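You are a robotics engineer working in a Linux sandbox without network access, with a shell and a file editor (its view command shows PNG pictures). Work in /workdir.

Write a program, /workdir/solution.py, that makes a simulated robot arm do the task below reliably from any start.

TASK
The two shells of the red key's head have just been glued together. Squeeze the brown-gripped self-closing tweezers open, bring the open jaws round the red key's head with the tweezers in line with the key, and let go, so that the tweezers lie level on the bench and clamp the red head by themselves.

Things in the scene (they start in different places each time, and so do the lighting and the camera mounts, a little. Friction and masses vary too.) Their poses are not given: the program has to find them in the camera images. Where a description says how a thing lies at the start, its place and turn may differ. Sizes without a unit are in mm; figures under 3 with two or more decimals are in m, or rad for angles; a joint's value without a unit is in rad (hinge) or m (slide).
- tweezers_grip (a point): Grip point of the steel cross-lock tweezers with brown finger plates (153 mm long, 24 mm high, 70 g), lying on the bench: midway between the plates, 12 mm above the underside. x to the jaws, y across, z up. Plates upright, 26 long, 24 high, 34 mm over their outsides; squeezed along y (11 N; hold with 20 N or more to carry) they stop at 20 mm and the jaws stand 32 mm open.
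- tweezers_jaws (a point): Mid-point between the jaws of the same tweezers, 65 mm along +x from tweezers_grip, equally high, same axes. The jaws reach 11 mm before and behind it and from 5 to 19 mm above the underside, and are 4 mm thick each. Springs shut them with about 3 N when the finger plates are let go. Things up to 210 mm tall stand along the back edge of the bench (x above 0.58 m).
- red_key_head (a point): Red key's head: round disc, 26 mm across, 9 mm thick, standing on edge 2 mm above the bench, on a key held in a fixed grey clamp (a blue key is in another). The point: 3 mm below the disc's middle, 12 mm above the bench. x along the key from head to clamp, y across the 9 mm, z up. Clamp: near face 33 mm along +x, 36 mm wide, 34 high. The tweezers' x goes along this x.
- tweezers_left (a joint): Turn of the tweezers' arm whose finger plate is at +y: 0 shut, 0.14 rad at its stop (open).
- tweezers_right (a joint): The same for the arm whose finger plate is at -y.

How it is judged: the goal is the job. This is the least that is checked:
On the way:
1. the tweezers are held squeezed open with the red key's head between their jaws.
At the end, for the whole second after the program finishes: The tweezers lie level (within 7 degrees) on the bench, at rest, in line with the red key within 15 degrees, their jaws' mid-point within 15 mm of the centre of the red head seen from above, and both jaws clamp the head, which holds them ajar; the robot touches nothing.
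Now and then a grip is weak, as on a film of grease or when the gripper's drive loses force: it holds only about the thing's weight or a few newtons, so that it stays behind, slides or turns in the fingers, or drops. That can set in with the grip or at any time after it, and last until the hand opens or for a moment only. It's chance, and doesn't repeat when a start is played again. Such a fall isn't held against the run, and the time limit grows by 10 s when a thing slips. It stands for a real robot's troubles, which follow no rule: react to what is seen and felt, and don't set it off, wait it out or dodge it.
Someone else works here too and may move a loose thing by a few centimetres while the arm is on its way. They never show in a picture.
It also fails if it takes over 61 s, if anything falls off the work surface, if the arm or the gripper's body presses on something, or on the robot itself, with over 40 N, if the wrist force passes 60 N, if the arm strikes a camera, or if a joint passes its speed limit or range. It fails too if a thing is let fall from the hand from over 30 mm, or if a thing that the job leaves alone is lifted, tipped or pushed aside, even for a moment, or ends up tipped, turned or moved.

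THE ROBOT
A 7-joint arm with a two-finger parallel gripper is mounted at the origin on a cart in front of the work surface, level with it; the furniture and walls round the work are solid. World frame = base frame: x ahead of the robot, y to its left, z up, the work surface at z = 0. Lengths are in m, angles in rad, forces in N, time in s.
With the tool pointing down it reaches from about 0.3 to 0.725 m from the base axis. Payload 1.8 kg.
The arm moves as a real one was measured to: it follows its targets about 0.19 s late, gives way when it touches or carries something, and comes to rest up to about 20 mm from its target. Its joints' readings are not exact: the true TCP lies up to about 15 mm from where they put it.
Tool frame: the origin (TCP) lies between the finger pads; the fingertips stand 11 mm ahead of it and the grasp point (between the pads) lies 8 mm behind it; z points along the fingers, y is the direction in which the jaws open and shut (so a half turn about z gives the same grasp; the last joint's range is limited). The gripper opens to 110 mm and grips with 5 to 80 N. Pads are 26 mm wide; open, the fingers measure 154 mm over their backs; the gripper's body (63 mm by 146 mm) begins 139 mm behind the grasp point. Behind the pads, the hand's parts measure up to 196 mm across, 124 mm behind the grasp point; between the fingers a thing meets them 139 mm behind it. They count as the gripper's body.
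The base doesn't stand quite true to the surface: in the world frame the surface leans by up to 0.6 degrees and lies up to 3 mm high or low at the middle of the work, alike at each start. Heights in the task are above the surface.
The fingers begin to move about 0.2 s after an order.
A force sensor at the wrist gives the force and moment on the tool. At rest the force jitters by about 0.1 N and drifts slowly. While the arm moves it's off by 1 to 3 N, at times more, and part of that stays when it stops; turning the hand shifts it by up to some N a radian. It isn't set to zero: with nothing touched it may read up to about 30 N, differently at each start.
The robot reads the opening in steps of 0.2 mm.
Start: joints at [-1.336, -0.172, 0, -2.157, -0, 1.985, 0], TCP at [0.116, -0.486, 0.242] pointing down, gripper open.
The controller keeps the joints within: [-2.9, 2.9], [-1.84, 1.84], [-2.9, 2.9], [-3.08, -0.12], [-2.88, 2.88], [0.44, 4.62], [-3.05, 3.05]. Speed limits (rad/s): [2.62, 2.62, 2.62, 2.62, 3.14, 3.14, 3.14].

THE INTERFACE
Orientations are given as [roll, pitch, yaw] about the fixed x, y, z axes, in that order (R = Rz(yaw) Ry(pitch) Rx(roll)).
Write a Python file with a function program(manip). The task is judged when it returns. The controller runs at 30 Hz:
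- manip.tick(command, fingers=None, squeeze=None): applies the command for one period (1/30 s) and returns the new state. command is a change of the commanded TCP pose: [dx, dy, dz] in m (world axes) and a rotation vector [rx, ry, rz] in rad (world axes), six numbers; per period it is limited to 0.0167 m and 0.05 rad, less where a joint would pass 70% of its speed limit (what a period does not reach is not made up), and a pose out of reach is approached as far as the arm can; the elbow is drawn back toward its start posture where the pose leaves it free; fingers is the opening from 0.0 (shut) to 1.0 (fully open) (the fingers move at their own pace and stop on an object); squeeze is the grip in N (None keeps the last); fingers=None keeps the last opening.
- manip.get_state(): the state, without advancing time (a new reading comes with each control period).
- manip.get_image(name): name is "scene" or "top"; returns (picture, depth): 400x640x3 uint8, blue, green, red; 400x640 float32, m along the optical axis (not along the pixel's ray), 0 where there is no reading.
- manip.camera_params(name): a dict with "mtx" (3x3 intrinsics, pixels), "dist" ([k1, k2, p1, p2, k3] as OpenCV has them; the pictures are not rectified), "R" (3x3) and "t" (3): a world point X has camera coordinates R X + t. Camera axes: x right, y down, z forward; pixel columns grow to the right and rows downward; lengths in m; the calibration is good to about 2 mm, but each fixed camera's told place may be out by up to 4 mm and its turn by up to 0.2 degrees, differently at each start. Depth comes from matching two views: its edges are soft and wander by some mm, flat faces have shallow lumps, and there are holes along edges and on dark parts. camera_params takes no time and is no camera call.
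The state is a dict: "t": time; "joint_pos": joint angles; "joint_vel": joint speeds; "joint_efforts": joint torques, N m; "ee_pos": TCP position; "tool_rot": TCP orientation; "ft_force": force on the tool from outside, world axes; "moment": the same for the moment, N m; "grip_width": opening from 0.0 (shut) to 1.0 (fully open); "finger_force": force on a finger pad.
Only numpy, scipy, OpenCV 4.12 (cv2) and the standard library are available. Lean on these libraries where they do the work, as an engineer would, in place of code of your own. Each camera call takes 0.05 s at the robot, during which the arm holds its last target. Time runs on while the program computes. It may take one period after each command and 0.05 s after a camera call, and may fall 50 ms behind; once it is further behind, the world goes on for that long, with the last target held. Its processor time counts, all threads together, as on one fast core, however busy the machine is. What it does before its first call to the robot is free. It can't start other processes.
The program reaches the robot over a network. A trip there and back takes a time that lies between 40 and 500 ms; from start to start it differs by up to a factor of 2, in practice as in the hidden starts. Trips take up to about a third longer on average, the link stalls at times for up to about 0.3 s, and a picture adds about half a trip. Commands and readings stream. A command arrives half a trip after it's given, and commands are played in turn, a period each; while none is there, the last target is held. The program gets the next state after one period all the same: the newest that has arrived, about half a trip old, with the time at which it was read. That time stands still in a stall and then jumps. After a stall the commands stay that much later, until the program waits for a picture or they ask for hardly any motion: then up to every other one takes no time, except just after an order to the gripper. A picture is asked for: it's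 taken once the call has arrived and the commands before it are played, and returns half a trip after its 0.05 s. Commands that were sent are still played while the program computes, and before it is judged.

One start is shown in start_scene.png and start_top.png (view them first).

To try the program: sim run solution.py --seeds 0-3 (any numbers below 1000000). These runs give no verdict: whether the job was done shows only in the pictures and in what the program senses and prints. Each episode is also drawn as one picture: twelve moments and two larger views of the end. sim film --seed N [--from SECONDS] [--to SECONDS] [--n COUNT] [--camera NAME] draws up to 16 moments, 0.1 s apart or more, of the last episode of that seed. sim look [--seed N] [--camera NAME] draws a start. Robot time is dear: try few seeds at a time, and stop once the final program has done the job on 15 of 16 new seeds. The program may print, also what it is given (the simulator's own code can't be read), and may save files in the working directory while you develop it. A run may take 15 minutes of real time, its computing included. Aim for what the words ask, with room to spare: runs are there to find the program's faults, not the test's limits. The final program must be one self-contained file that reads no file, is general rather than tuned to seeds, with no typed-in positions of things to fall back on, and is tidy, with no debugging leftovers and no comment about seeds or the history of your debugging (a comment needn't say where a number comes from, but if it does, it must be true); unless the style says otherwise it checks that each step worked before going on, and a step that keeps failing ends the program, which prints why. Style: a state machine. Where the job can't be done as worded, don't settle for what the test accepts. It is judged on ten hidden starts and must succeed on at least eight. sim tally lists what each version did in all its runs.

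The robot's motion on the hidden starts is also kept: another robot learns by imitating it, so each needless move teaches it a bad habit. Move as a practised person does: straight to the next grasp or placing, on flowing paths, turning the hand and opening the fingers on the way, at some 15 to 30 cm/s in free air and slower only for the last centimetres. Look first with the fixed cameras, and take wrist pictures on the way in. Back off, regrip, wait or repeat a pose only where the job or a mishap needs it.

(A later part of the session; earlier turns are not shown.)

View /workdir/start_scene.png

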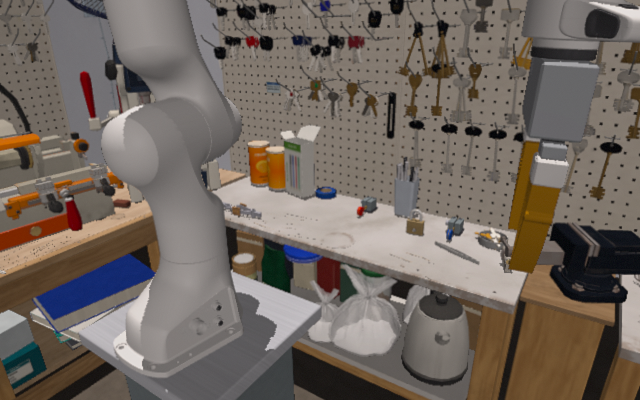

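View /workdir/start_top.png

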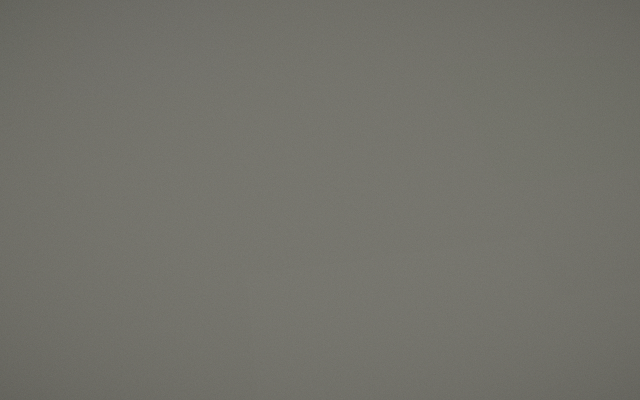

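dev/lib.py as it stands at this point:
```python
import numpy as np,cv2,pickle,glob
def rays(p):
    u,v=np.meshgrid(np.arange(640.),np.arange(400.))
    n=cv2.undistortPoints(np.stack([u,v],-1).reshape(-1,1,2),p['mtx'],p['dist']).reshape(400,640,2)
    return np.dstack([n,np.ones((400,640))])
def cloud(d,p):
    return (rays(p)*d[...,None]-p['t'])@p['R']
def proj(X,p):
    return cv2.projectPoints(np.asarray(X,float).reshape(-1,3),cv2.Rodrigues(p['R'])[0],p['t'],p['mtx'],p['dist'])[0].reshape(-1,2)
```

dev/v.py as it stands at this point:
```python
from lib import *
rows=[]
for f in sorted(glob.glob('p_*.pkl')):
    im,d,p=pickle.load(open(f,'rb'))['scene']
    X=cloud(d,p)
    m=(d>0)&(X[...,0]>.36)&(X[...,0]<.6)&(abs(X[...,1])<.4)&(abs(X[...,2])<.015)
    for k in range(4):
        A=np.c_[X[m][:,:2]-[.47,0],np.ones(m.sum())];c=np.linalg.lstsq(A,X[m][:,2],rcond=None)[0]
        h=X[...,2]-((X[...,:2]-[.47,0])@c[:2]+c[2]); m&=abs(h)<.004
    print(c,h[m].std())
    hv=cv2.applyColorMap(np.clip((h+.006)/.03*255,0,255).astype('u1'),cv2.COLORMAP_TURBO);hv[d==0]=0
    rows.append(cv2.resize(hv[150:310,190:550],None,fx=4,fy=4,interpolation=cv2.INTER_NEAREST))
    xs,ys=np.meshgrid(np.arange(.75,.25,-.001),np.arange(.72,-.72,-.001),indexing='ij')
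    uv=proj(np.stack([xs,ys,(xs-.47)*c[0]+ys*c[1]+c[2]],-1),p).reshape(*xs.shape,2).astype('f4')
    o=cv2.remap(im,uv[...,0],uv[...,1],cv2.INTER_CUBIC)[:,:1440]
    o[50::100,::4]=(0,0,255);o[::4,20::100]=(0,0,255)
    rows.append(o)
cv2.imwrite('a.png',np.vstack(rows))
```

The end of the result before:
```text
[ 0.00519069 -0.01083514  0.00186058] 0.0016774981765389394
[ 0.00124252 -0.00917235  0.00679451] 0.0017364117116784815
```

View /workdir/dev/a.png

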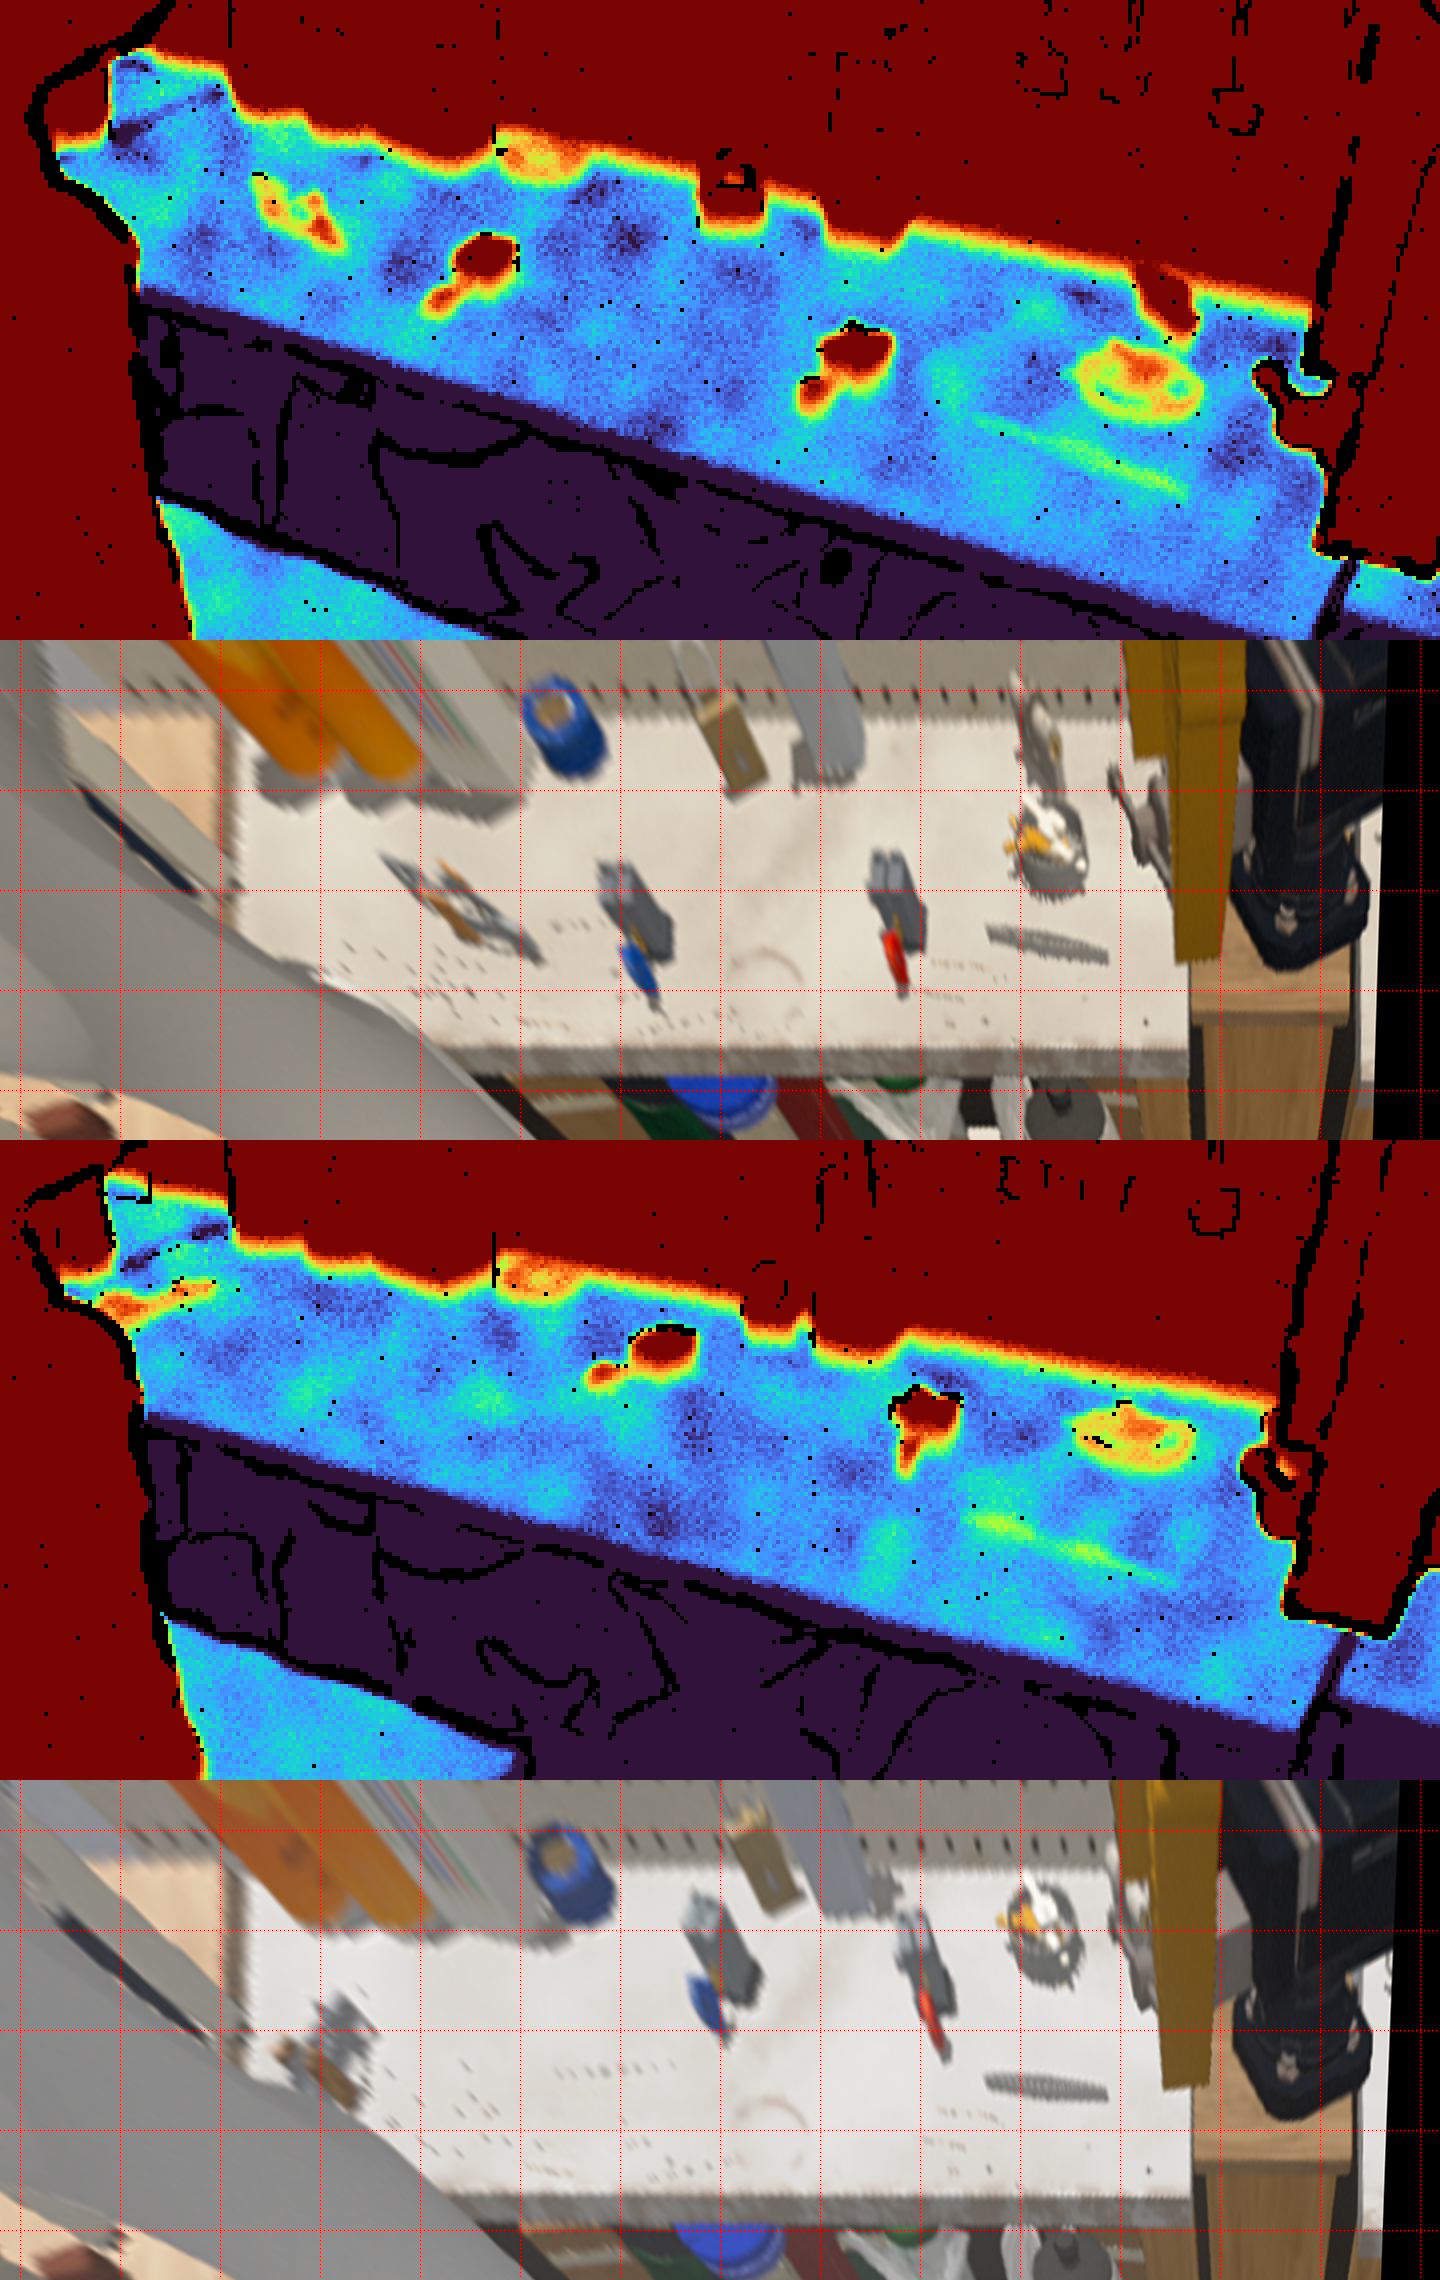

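```bash
cd /workdir; cat > dev/exp1.py <<'E'
import numpy as np, pickle, time
from scipy.spatial.transform import Rotation as Ro
def program(manip):
    s=manip.get_state(); log=[]; pics=[]
    C={'p':s['ee_pos'].copy(),'R':Ro.from_euler('xyz',s['tool_rot']),'yaw':s['tool_rot'][2]}
    def tick(p,yaw,**k):
        R=Ro.from_euler('xyz',[np.pi,0,yaw])
        s=manip.tick(np.r_[p-C['p'],(R*C['R'].inv()).as_rotvec()],**k)
        C.update(p=np.array(p),R=R,yaw=yaw); log.append((np.array(p),yaw,s,k))
    def move(p,yaw,T,hold=.8,**k):
        p0,y0=C['p'],C['yaw'];n=int(T*30)
        for i in range(1,n+1):
            u=i/n;u=u**3*(10-15*u+6*u*u); tick(p0+(np.array(p)-p0)*u,y0+(yaw-y0)*u,**k)
        for i in range(int(hold*30)): tick(C['p'],yaw)
    def pic():
        im,d=manip.get_image('scene'); pics.append((im,d,manip.get_state(),len(log)))
    pic();pic()
    move([.2,-.4,.25],-1.336,1,fingers=.55);pic()
    move([.2,-.4,.25],-.4,1.5);pic()
    move([.2,-.4,.25],.3,1.2);pic()
    move([.2,-.4,.25],1.0,1.2,fingers=.2);pic()
    move([.42,-.1,.15],0,2.5);pic()
    move([.44,.3,.10],0,2.5,fingers=.55);pic()
    move([.44,.3,.06],-1.5,2.2);pic()
    move([.44,.38,.06],.5,2.4);pic()
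    move([.40,.0,.06],0,2.4);pic()
    for d in ([.003,0,0],[.003,0,0],[.003,0,0],[-.003,0,0],[-.003,0,0],[-.003,0,0],[0,.003,0],[0,.003,0],[0,.003,0],[0,-.003,0],[0,-.003,0],[0,-.003,0]):
        move(C['p']+d,0,.2,hold=.6)
    move([.40,.0,.035],0,1,fingers=.18);pic()
    f0=manip.get_state()['ft_force'][2]
    for i in range(200):
        tick(C['p']-[0,0,.0005],0)
        if manip.get_state()['ft_force'][2]-f0>8:break
    move(C['p'],0,.1);pic()
    move([.40,.0,.06],0,1);pic()
    pickle.dump((log,pics,manip.camera_params('scene')),open('/workdir/dev/e1.pkl','wb'))
E
sim run dev/exp1.py --seeds 1; python3 -c "import matplotlib" 
```

```text
seed 1: ran (46.35 s, 0.06 s of it while the program computed)
  peaks (forces smoothed over 0.04 s; joint_speed as a share of its limit): {'wrist_N': 14.3, 'joint_speed': 0.44}
seed 1 drawn, picture: /workdir/pics/film_3_1.png
1 run
Traceback (most recent call last):
  File "<string>", line 1, in <module>
    import matplotlib
ModuleNotFoundError: No module named 'matplotlib'
```

```bash
cd /workdir/dev; cat >> lib.py <<'E'
def plot(t,series,name,H=200,W=1800):
    rows=[]
    for lab,Y in series:
        Y=np.asarray(Y,float).reshape(len(t),-1); im=np.full((H,W,3),255,'u1'); lo,hi=np.nanmin(Y),np.nanmax(Y)+1e-9
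        X=((t-t[0])/(t[-1]-t[0])*(W-1))
        for k in range(int(t[0])+1,int(t[-1])+1):
            x=int((k-t[0])/(t[-1]-t[0])*(W-1));cv2.line(im,(x,0),(x,H),(225,)*3);cv2.putText(im,str(k),(x,H-3),0,.35,(0,0,0))
        y=int((hi)/(hi-lo)*(H-10)+5);cv2.line(im,(0,y),(W,y),(150,)*3)
        for j in range(Y.shape[1]):
            cv2.polylines(im,[np.c_[X,(hi-Y[:,j])/(hi-lo)*(H-10)+5].astype('i4')],False,[(0,0,255),(0,160,0),(255,0,0),(0,0,0),(0,200,200),(200,0,200),(200,200,0)][j],1,cv2.LINE_AA)
        cv2.putText(im,'%s [%.3f %.3f]'%(lab,lo,hi),(5,14),0,.5,(0,0,0));im[-1]=0;rows.append(im)
    cv2.imwrite(name,np.vstack(rows))
E
cat > v.py <<'E'
from lib import *
from scipy.spatial.transform import Rotation as Ro
log,pics,p=pickle.load(open('e1.pkl','rb'))
t=np.arange(len(log))/30;P=np.array([l[0] for l in log]);Y=np.array([l[1] for l in log])
g=lambda k:np.array([l[2][k] for l in log])
er=(Ro.from_euler('xyz',g('tool_rot'))*Ro.from_euler('xyz',np.c_[Y*0+np.pi,Y*0,Y]).inv()).as_rotvec()
plot(t,[('cmd',P),('err',np.clip(g('ee_pos')-P,-.025,.025)),('rot',np.clip(er,-.08,.08)),('F',g('ft_force')),('M',g('moment')),('q',g('joint_pos')),('w',g('grip_width')),('dt',np.diff(g('t'),prepend=0))],'b.png')
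np.set_printoptions(precision=4,suppress=True,linewidth=200)
for im,d,s,n in pics: print(n,s['t'],s['ee_pos']-P[max(n-1,0)],er[max(n-1,0)],s['joint_pos'])
cv2.imwrite('a.png',np.vstack([np.hstack([pics[i+j][0] for j in range(3)]) for i in range(2,14,3)]))
for i in range(len(log)-130,len(log)-45,2):print(P[i,2],g('ee_pos')[i],g('ft_force')[i])
E
python3 v.py
```

View /workdir/dev/a.png

View /workdir/dev/b.png

View /workdir/pics/film_3_1.png

```text
0 0.2333 [-0. -0. -0.] [ 0.0022  0.0005 -0.    ] [-1.336  -0.1705  0.     -2.1581 -0.      1.9854  0.    ]
0 0.55 [-0. -0. -0.] [ 0.0022  0.0005 -0.    ] [-1.336  -0.1705  0.     -2.1581 -0.      1.9854  0.    ]
54 2.6917 [ 0.0003 -0.0068 -0.0026] [-0.0098  0.0089  0.0119] [-1.2127 -0.3241  0.096  -2.296   0.0233  1.9786  0.1939]
123 5.3167 [ 0.006  -0.0037 -0.0023] [ 0.0001 -0.0129 -0.0161] [-1.0749 -0.3241 -0.0289 -2.2968  0.0025  1.9786 -0.6879]
183 7.6833 [ 0.0062 -0.0036 -0.0027] [ 0.0018 -0.0144 -0.0156] [-1.0224 -0.3241 -0.0774 -2.2968 -0.012   1.9786 -1.3768]
243 10.0083 [ 0.0062 -0.0031 -0.0031] [ 0.0036 -0.0137 -0.0153] [-0.9973 -0.3241 -0.0999 -2.2968 -0.0196  1.9774 -2.0706]
342 13.65 [-0.0068  0.0026 -0.0008] [0.0115 0.0069 0.0042] [-0.5914 -0.3143  0.3475 -2.5296  0.1449  2.2178 -0.3528]
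441 17.2833 [-0.0044 -0.0051 -0.0019] [-0.0003  0.0078  0.004 ] [ 0.2362  0.08    0.3606 -2.2592 -0.0376  2.3266  0.6176]
531 20.625 [-0.0019 -0.0072  0.0007] [-0.0219  0.0128  0.0139] [ 0.5171  0.1552  0.0775 -2.2615 -0.0341  2.3932  2.1062]
627 24.1583 [-0.0002 -0.0026 -0.0016] [ 0.0117 -0.0098 -0.0282] [ 0.5633  0.2683  0.15   -2.1174 -0.0621  2.3967  0.2792]
723 27.7 [-0.0009 -0.0002 -0.0033] [-0.0003  0.0222 -0.0277] [ 0.1581 -0.1762 -0.1633 -2.6888 -0.0523  2.4923  0.0656]
1065 39.45 [-0.0037 -0.0011  0.0007] [-0.0079  0.0139 -0.0211] [ 0.0227 -0.131  -0.0226 -2.7173 -0.0198  2.5722  0.0382]
1154 42.7667 [-0.0026 -0.0013  0.0151] [-0.008   0.0094 -0.0209] [ 0.021  -0.0823 -0.0215 -2.7243 -0.0198  2.6325  0.0378]
1208 44.9 [ 0.0037 -0.0014 -0.0042] [-0.0073 -0.0111 -0.0212] [ 0.0202 -0.1832 -0.0207 -2.7118 -0.0198  2.5396  0.0373]
0.027999999999999997 [ 0.3966 -0.0011  0.0358] [  2.5142 -13.489   -6.3686]
0.026999999999999996 [ 0.3971 -0.0012  0.0351] [  2.482  -13.8316  -6.599 ]
0.025999999999999995 [ 0.3972 -0.0012  0.0342] [  2.5274 -13.8901  -6.6718]
0.024999999999999994 [ 0.3971 -0.0012  0.0333] [  2.2827 -13.4827  -6.6209]
0.023999999999999994 [ 0.3971 -0.0012  0.0326] [  2.5226 -13.2832  -6.9582]
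0.022999999999999993 [ 0.3971 -0.0012  0.0319] [  3.0537 -13.0151  -6.2536]
0.021999999999999992 [ 0.3971 -0.0012  0.031 ] [  2.7105 -13.5798  -6.2169]
0.02099999999999999 [ 0.3972 -0.0013  0.03  ] [  2.5453 -13.5553  -6.086 ]
0.01999999999999999 [ 0.3972 -0.0013  0.0293] [  2.5331 -13.5507  -6.5161]
0.01899999999999999 [ 0.3972 -0.0013  0.0282] [  2.5895 -13.5118  -6.8364]
0.017999999999999988 [ 0.3972 -0.0013  0.0273] [  2.3757 -13.7351  -7.1138]
0.016999999999999987 [ 0.3972 -0.0013  0.0262] [  2.3411 -13.9481  -6.8083]
0.015999999999999986 [ 0.3972 -0.0013  0.025 ] [  2.5891 -13.9118  -6.7907]
0.014999999999999986 [ 0.3972 -0.0013  0.0243] [  2.5904 -13.2239  -6.2244]
0.013999999999999985 [ 0.3972 -0.0014  0.0231] [  2.3388 -13.6472  -6.4595]
0.012999999999999984 [ 0.3972 -0.0014  0.0223] [  2.5579 -13.3798  -6.0691]
0.011999999999999983 [ 0.3972 -0.0014  0.0213] [  3.0261 -13.301   -5.6634]
0.010999999999999982 [ 0.3972 -0.0014  0.02  ] [  2.6467 -13.0234  -5.2689]
0.009999999999999981 [ 0.3973 -0.0014  0.0196] [  1.3891 -13.4642  -1.1345]
0.00899999999999998 [ 0.3973 -0.0014  0.0196] [  1.2597 -13.4512  -1.1114]
0.00799999999999998 [ 0.3973 -0.0014  0.0196] [  1.0157 -13.5658  -1.0414]
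0.0069999999999999785 [ 0.3974 -0.0014  0.0196] [  0.8376 -13.5732  -0.7201]
0.005999999999999978 [ 0.3974 -0.0014  0.0195] [  0.4791 -13.6614  -0.1027]
0.004999999999999977 [ 0.3974 -0.0014  0.0194] [  0.2687 -13.6609   1.4073]
0.003999999999999976 [ 0.3974 -0.0014  0.0194] [ -0.191  -13.5903   2.0317]
0.003999999999999976 [ 0.3974 -0.0014  0.0193] [ -0.4326 -13.5835   2.7983]
0.003999999999999976 [ 0.3974 -0.0014  0.0193] [ -0.8658 -13.4438   3.5382]
0.003999999999999976 [ 0.3974 -0.0014  0.0192] [ -1.1097 -13.4351   4.664 ]
0.003999999999999976 [ 0.3974 -0.0014  0.0192] [ -1.2824 -13.3304   5.4011]
0.003999999999999976 [ 0.3974 -0.0013  0.0191] [ -1.7836 -13.6575   6.6949]
0.003999999999999976 [ 0.3974 -0.0013  0.0191] [ -1.9542 -13.6263   7.3406]
0.003999999999999976 [ 0.3974 -0.0013  0.0191] [ -1.858  -13.5445   7.3316]
0.003999999999999976 [ 0.3974 -0.0013  0.0191] [ -1.7378 -13.4303   7.2382]
0.003999999999999976 [ 0.3974 -0.0013  0.0191] [ -1.7631 -13.6144   7.3313]
0.003999999999999976 [ 0.3974 -0.0013  0.0191] [ -1.8224 -13.4827   7.3508]
0.003999999999999976 [ 0.3974 -0.0013  0.0191] [ -1.7922 -13.4869   7.4211]
0.003999999999999976 [ 0.3974 -0.0013  0.0191] [ -1.8595 -13.4854   7.2926]
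0.003999999999999976 [ 0.3974 -0.0013  0.0191] [ -1.6935 -13.465    7.4171]
0.004019717530864174 [ 0.3974 -0.0013  0.0191] [ -1.7007 -13.6001   7.3036]
0.0044793599999999765 [ 0.3974 -0.0013  0.0191] [ -1.8971 -13.5435   7.1571]
0.005987654320987631 [ 0.3974 -0.0013  0.0191] [ -1.861  -13.693    7.3843]
0.008856541234567878 [ 0.3974 -0.0013  0.0191] [ -1.7369 -13.5497   7.2403]
0.013132479999999978 [ 0.3974 -0.0013  0.0191] [ -1.909  -13.6455   7.2673]
```

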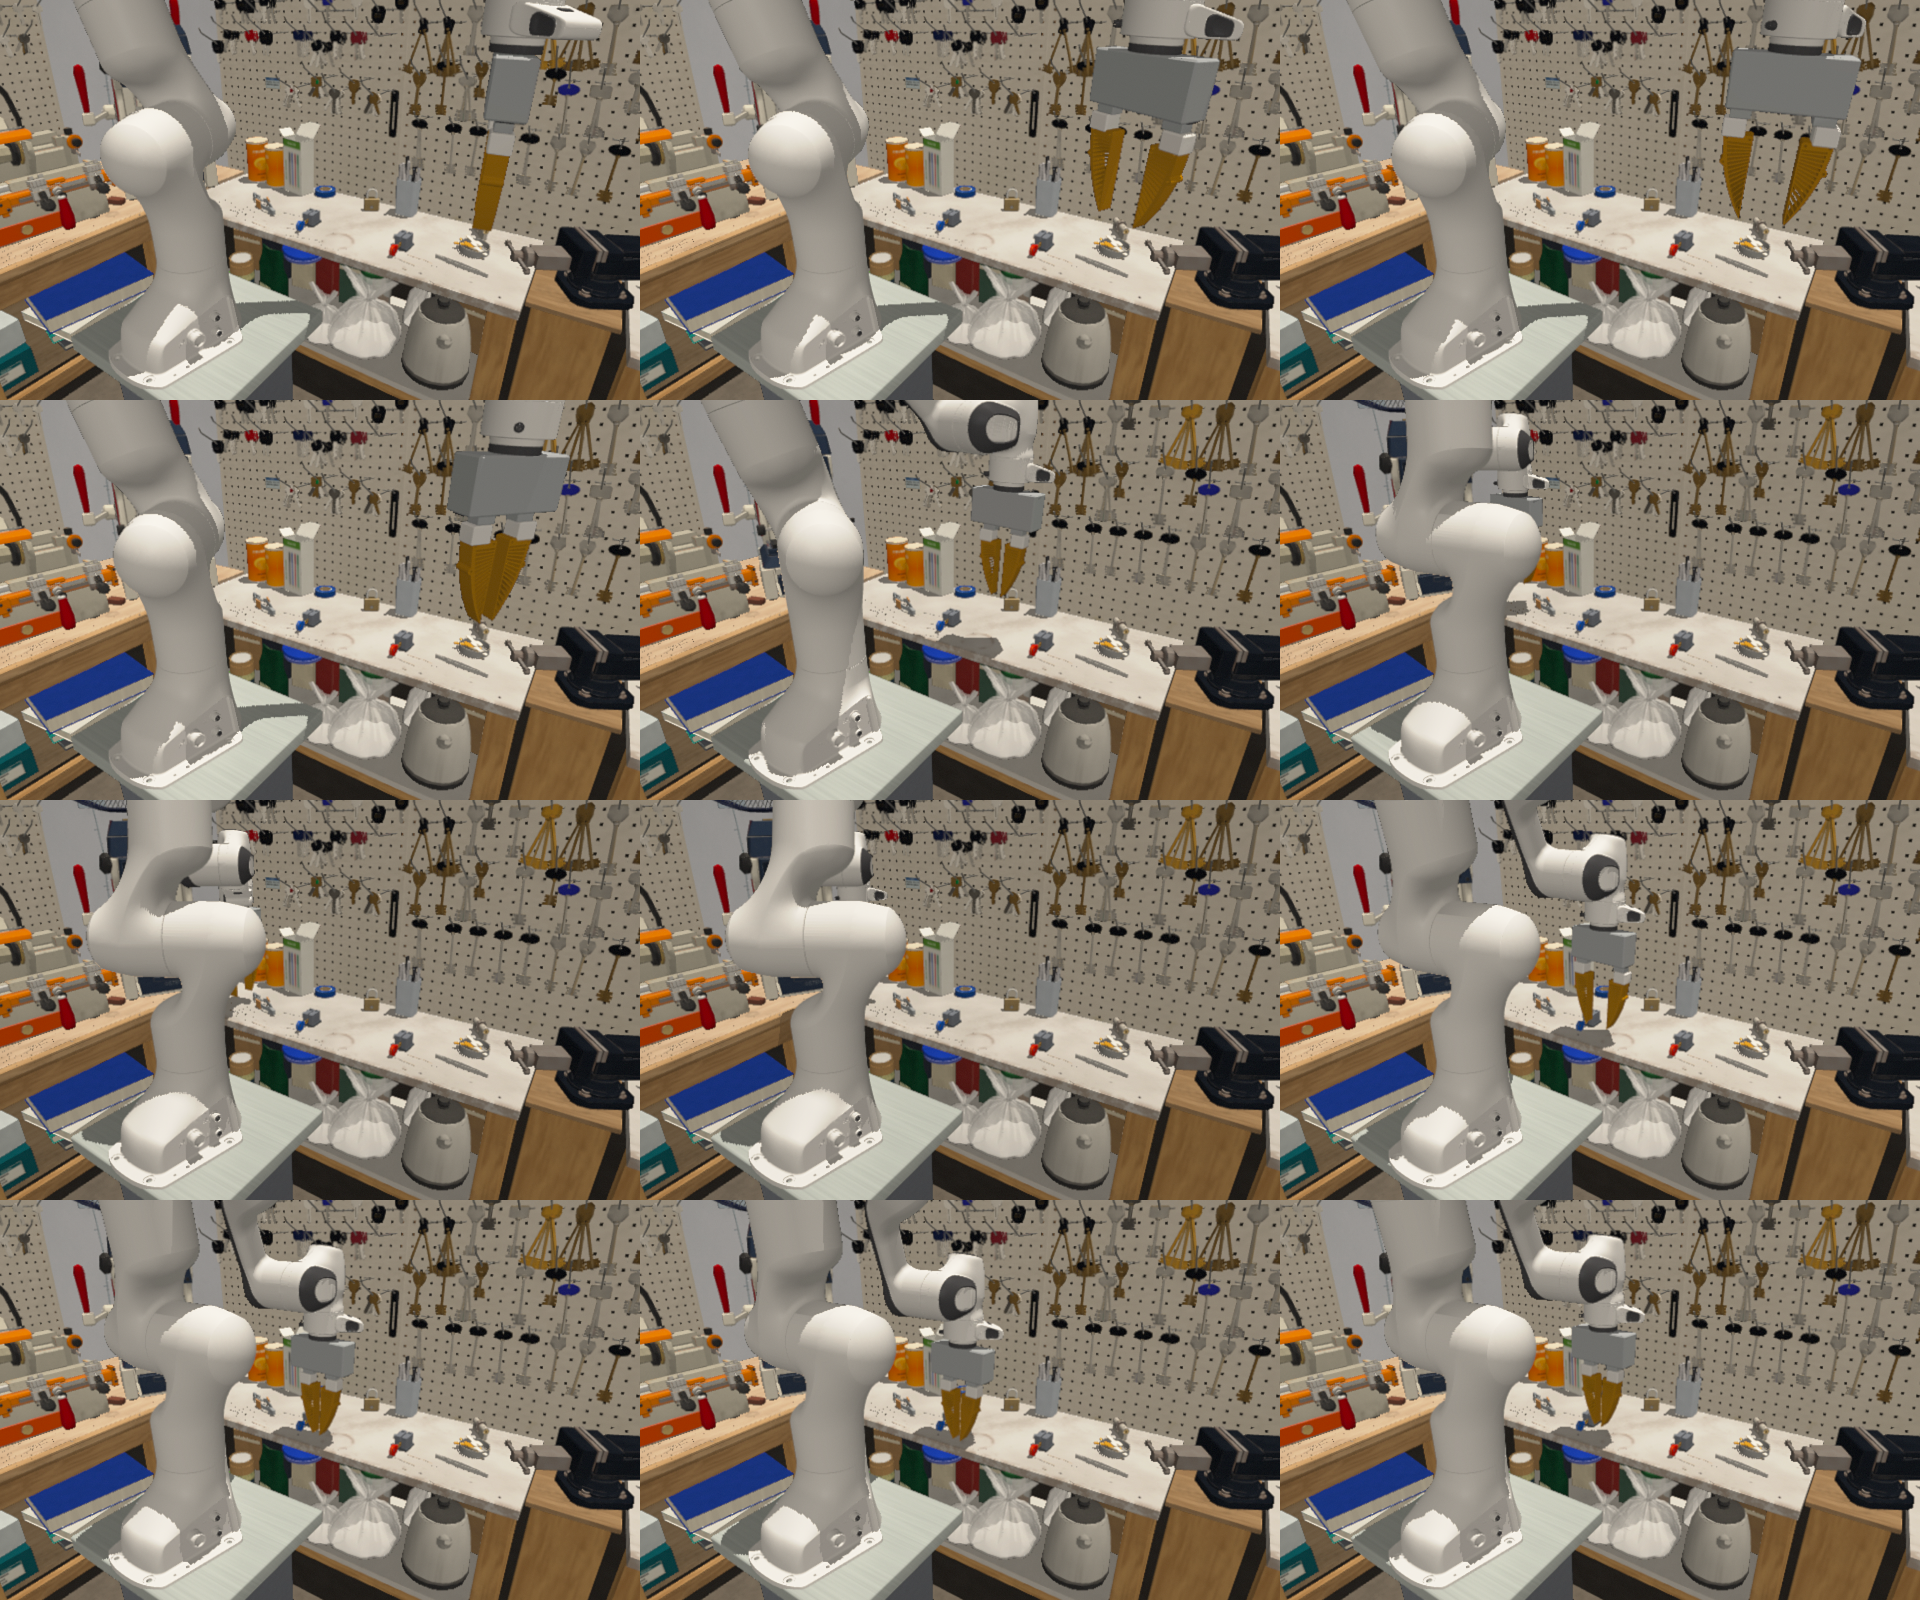

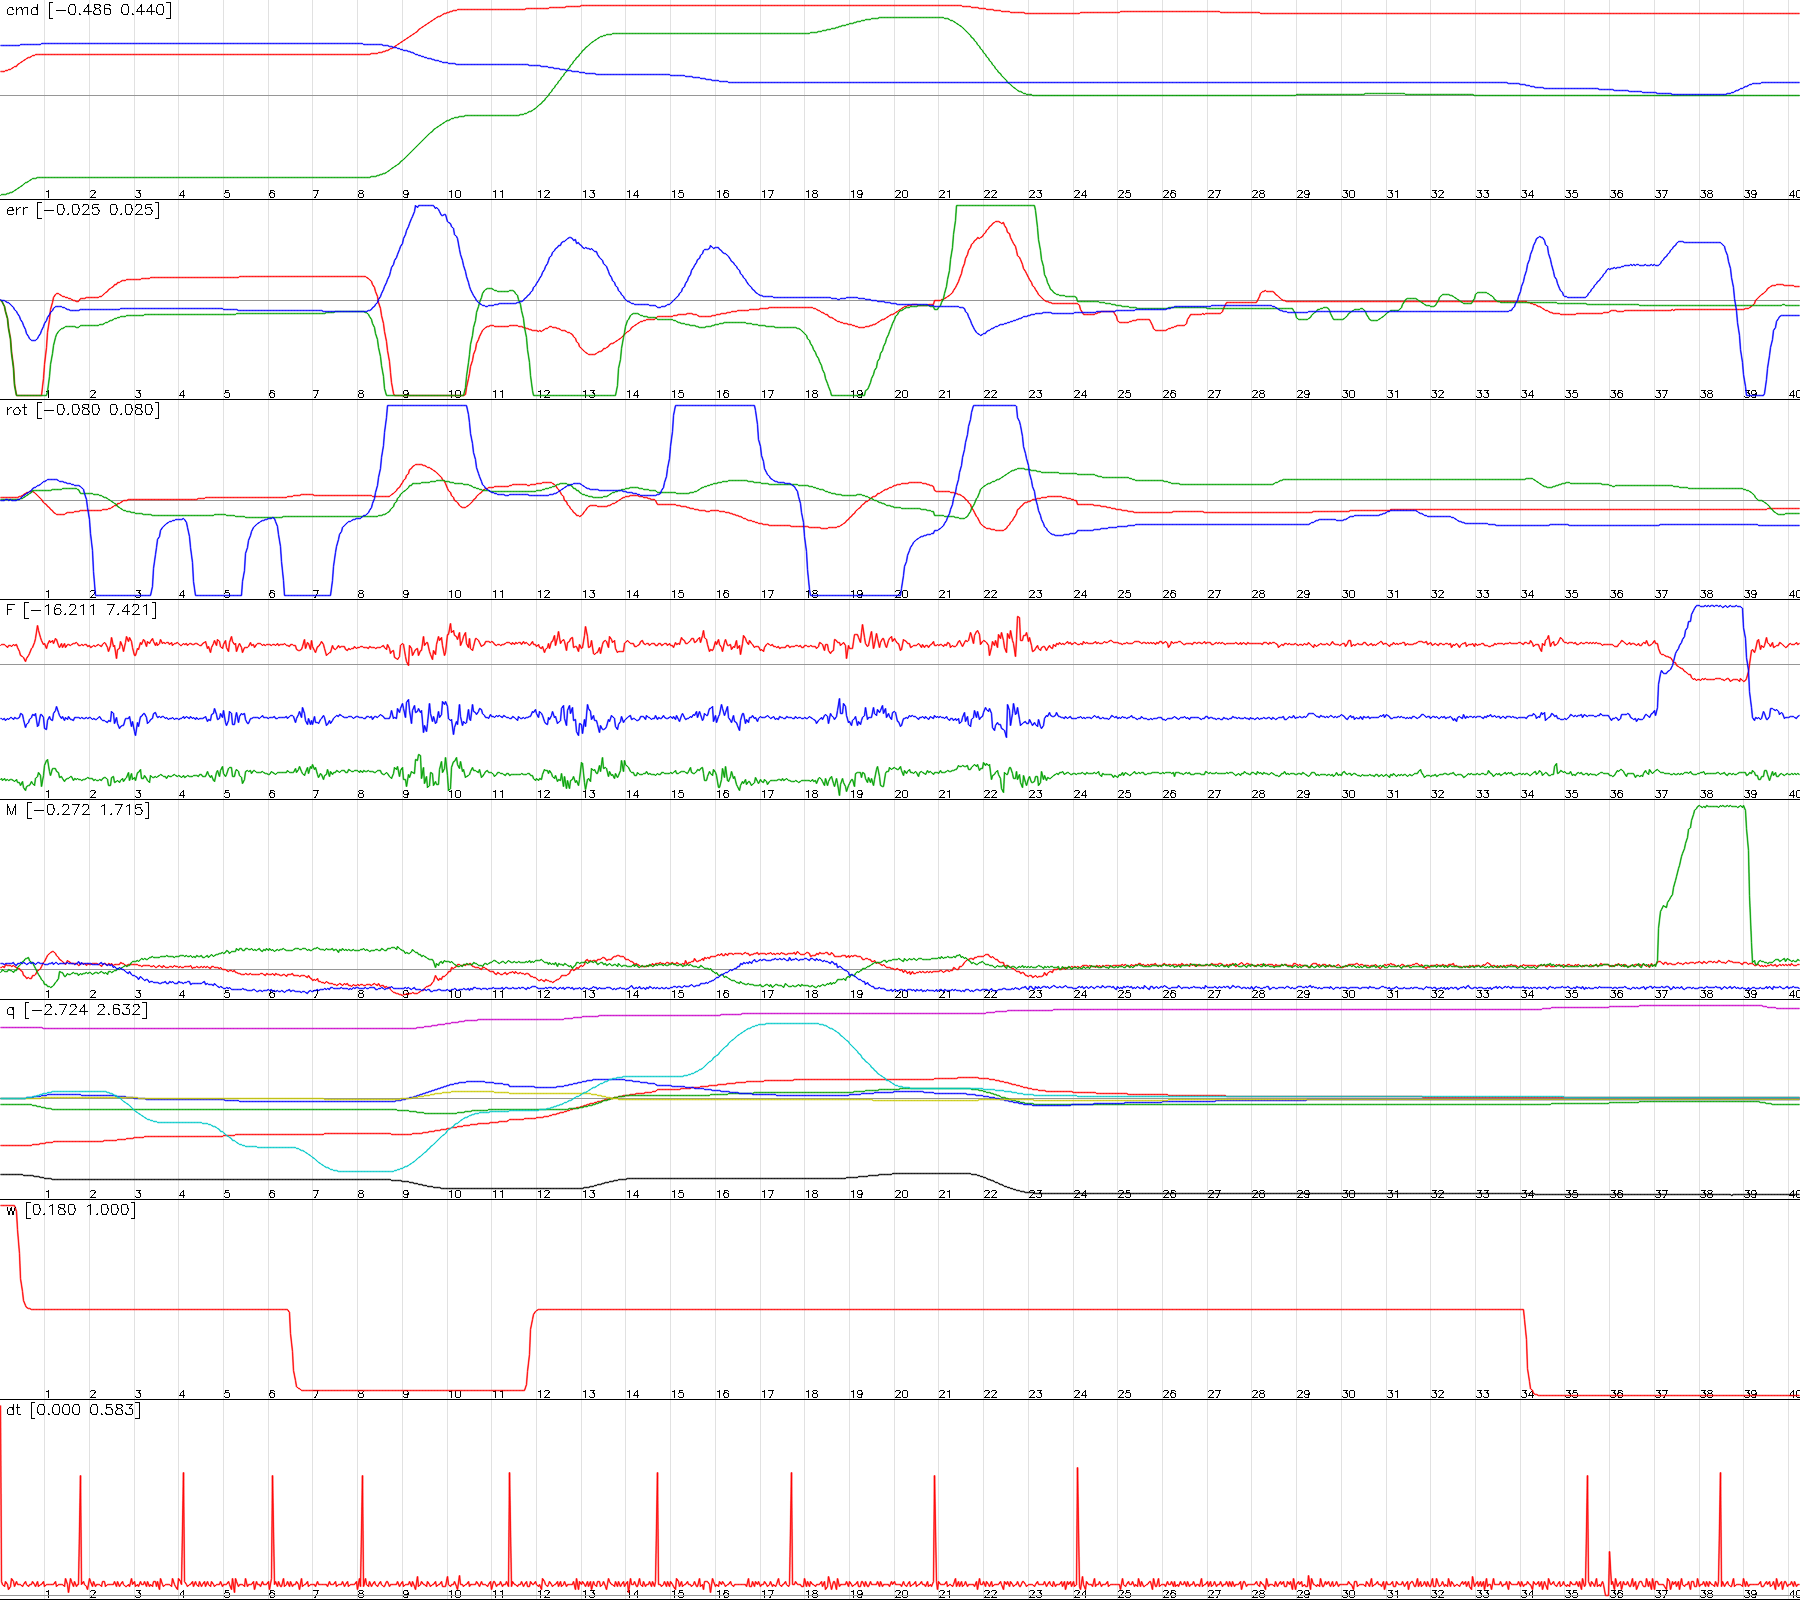

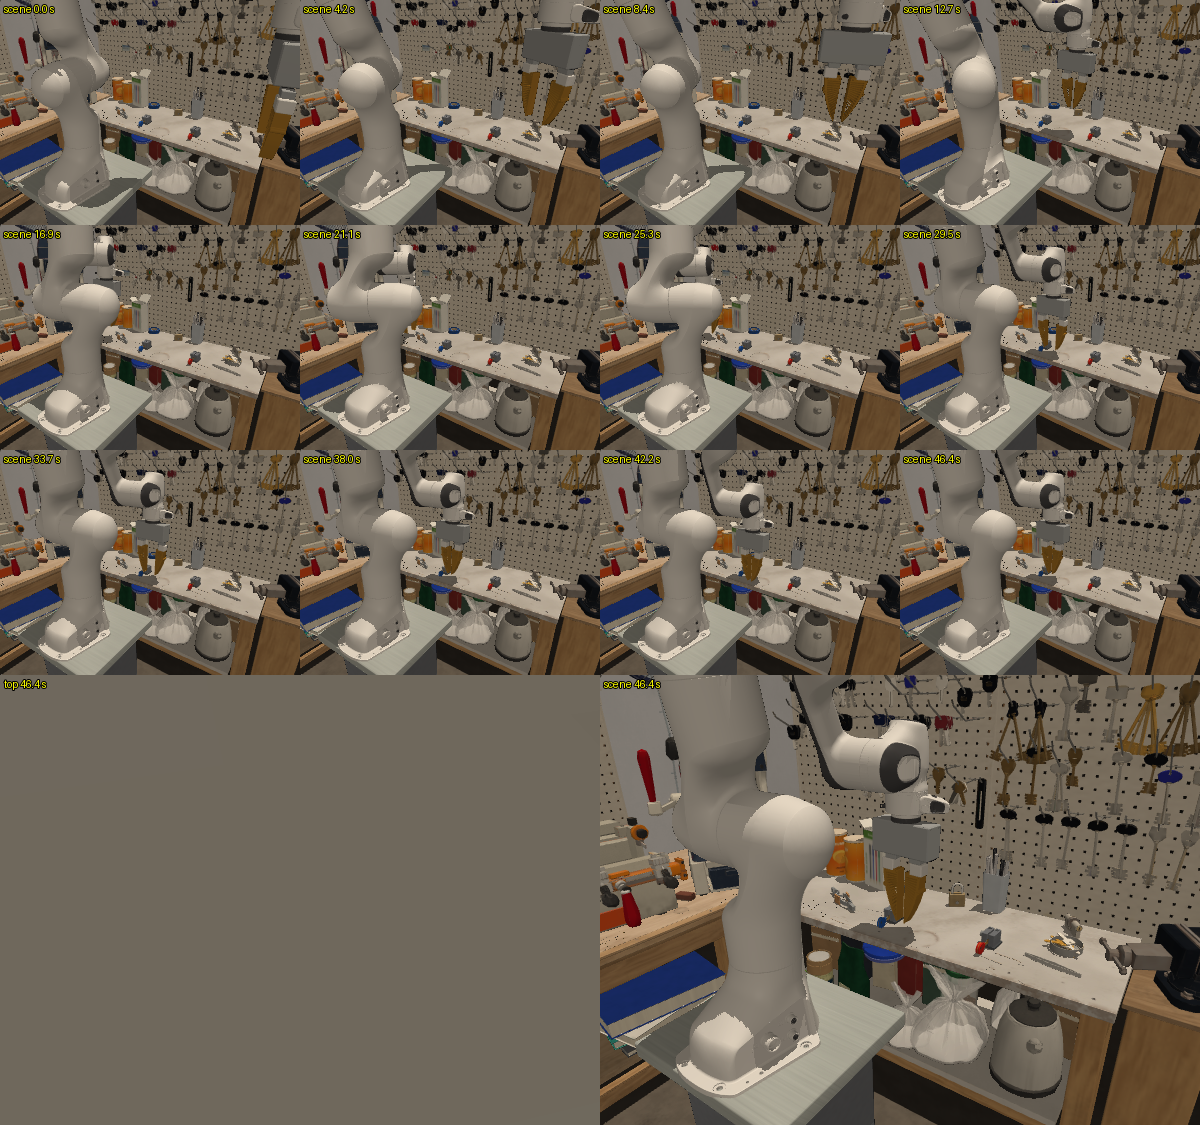

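```bash
cd /workdir/dev; cat > v.py <<'E'
from lib import *
from scipy.spatial.transform import Rotation as Ro
log,pics,p=pickle.load(open('e1.pkl','rb'))
a,b=pics[0][1],pics[1][1];m=np.zeros_like(a,bool);m[235:250,320:380]=1;m&=(a>0)&(b>0)
print('frame diff',(a-b)[m].std(),cv2.blur(a-b,(5,5))[m].std(),np.median(abs(cv2.blur(a-b,(5,5))[m])), (pics[0][0].astype(float)-pics[1][0])[m].std())
c=[cv2.resize(pics[i][0][40:240,430:600],None,fx=3,fy=3,interpolation=cv2.INTER_CUBIC) for i in (2,3,4,5)]
rows=[np.hstack(c)]
T=[]
for i in (0,2,3,4,5,6,10,12):
    im,d,s,n=pics[i];X=(cloud(d,p)-s['ee_pos'])@Ro.from_euler('xyz',s['tool_rot']).as_matrix()
    m=(d>0)&(abs(X[...,0])<.06)&(abs(X[...,1])<.11)&(X[...,2]<.02)&(X[...,2]>-.25)
    o=np.full((560,510,3),255,'u1')
    for x,col in zip(X[m]*1.5e3,im[m]):
        cv2.circle(o,(int(170+x[1]),int(500+x[2])),1,tuple(map(int,col)),-1)
        cv2.circle(o,(int(420+x[0]),int(500+x[2])),1,tuple(map(int,col)),-1)
    o[500::-30,::3]=(0,0,255);o[::3,170]=(0,0,255);o[::3,420]=(0,0,255)
    T.append(o)
rows+=[np.hstack(T[:4]),np.hstack(T[4:])]
cv2.imwrite('a.png',np.vstack(rows))
E
python3 v.py
```

View /workdir/dev/a.png

```text
frame diff 0.0031188503 0.019088825 0.0015427637 0.7792297373281707
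```

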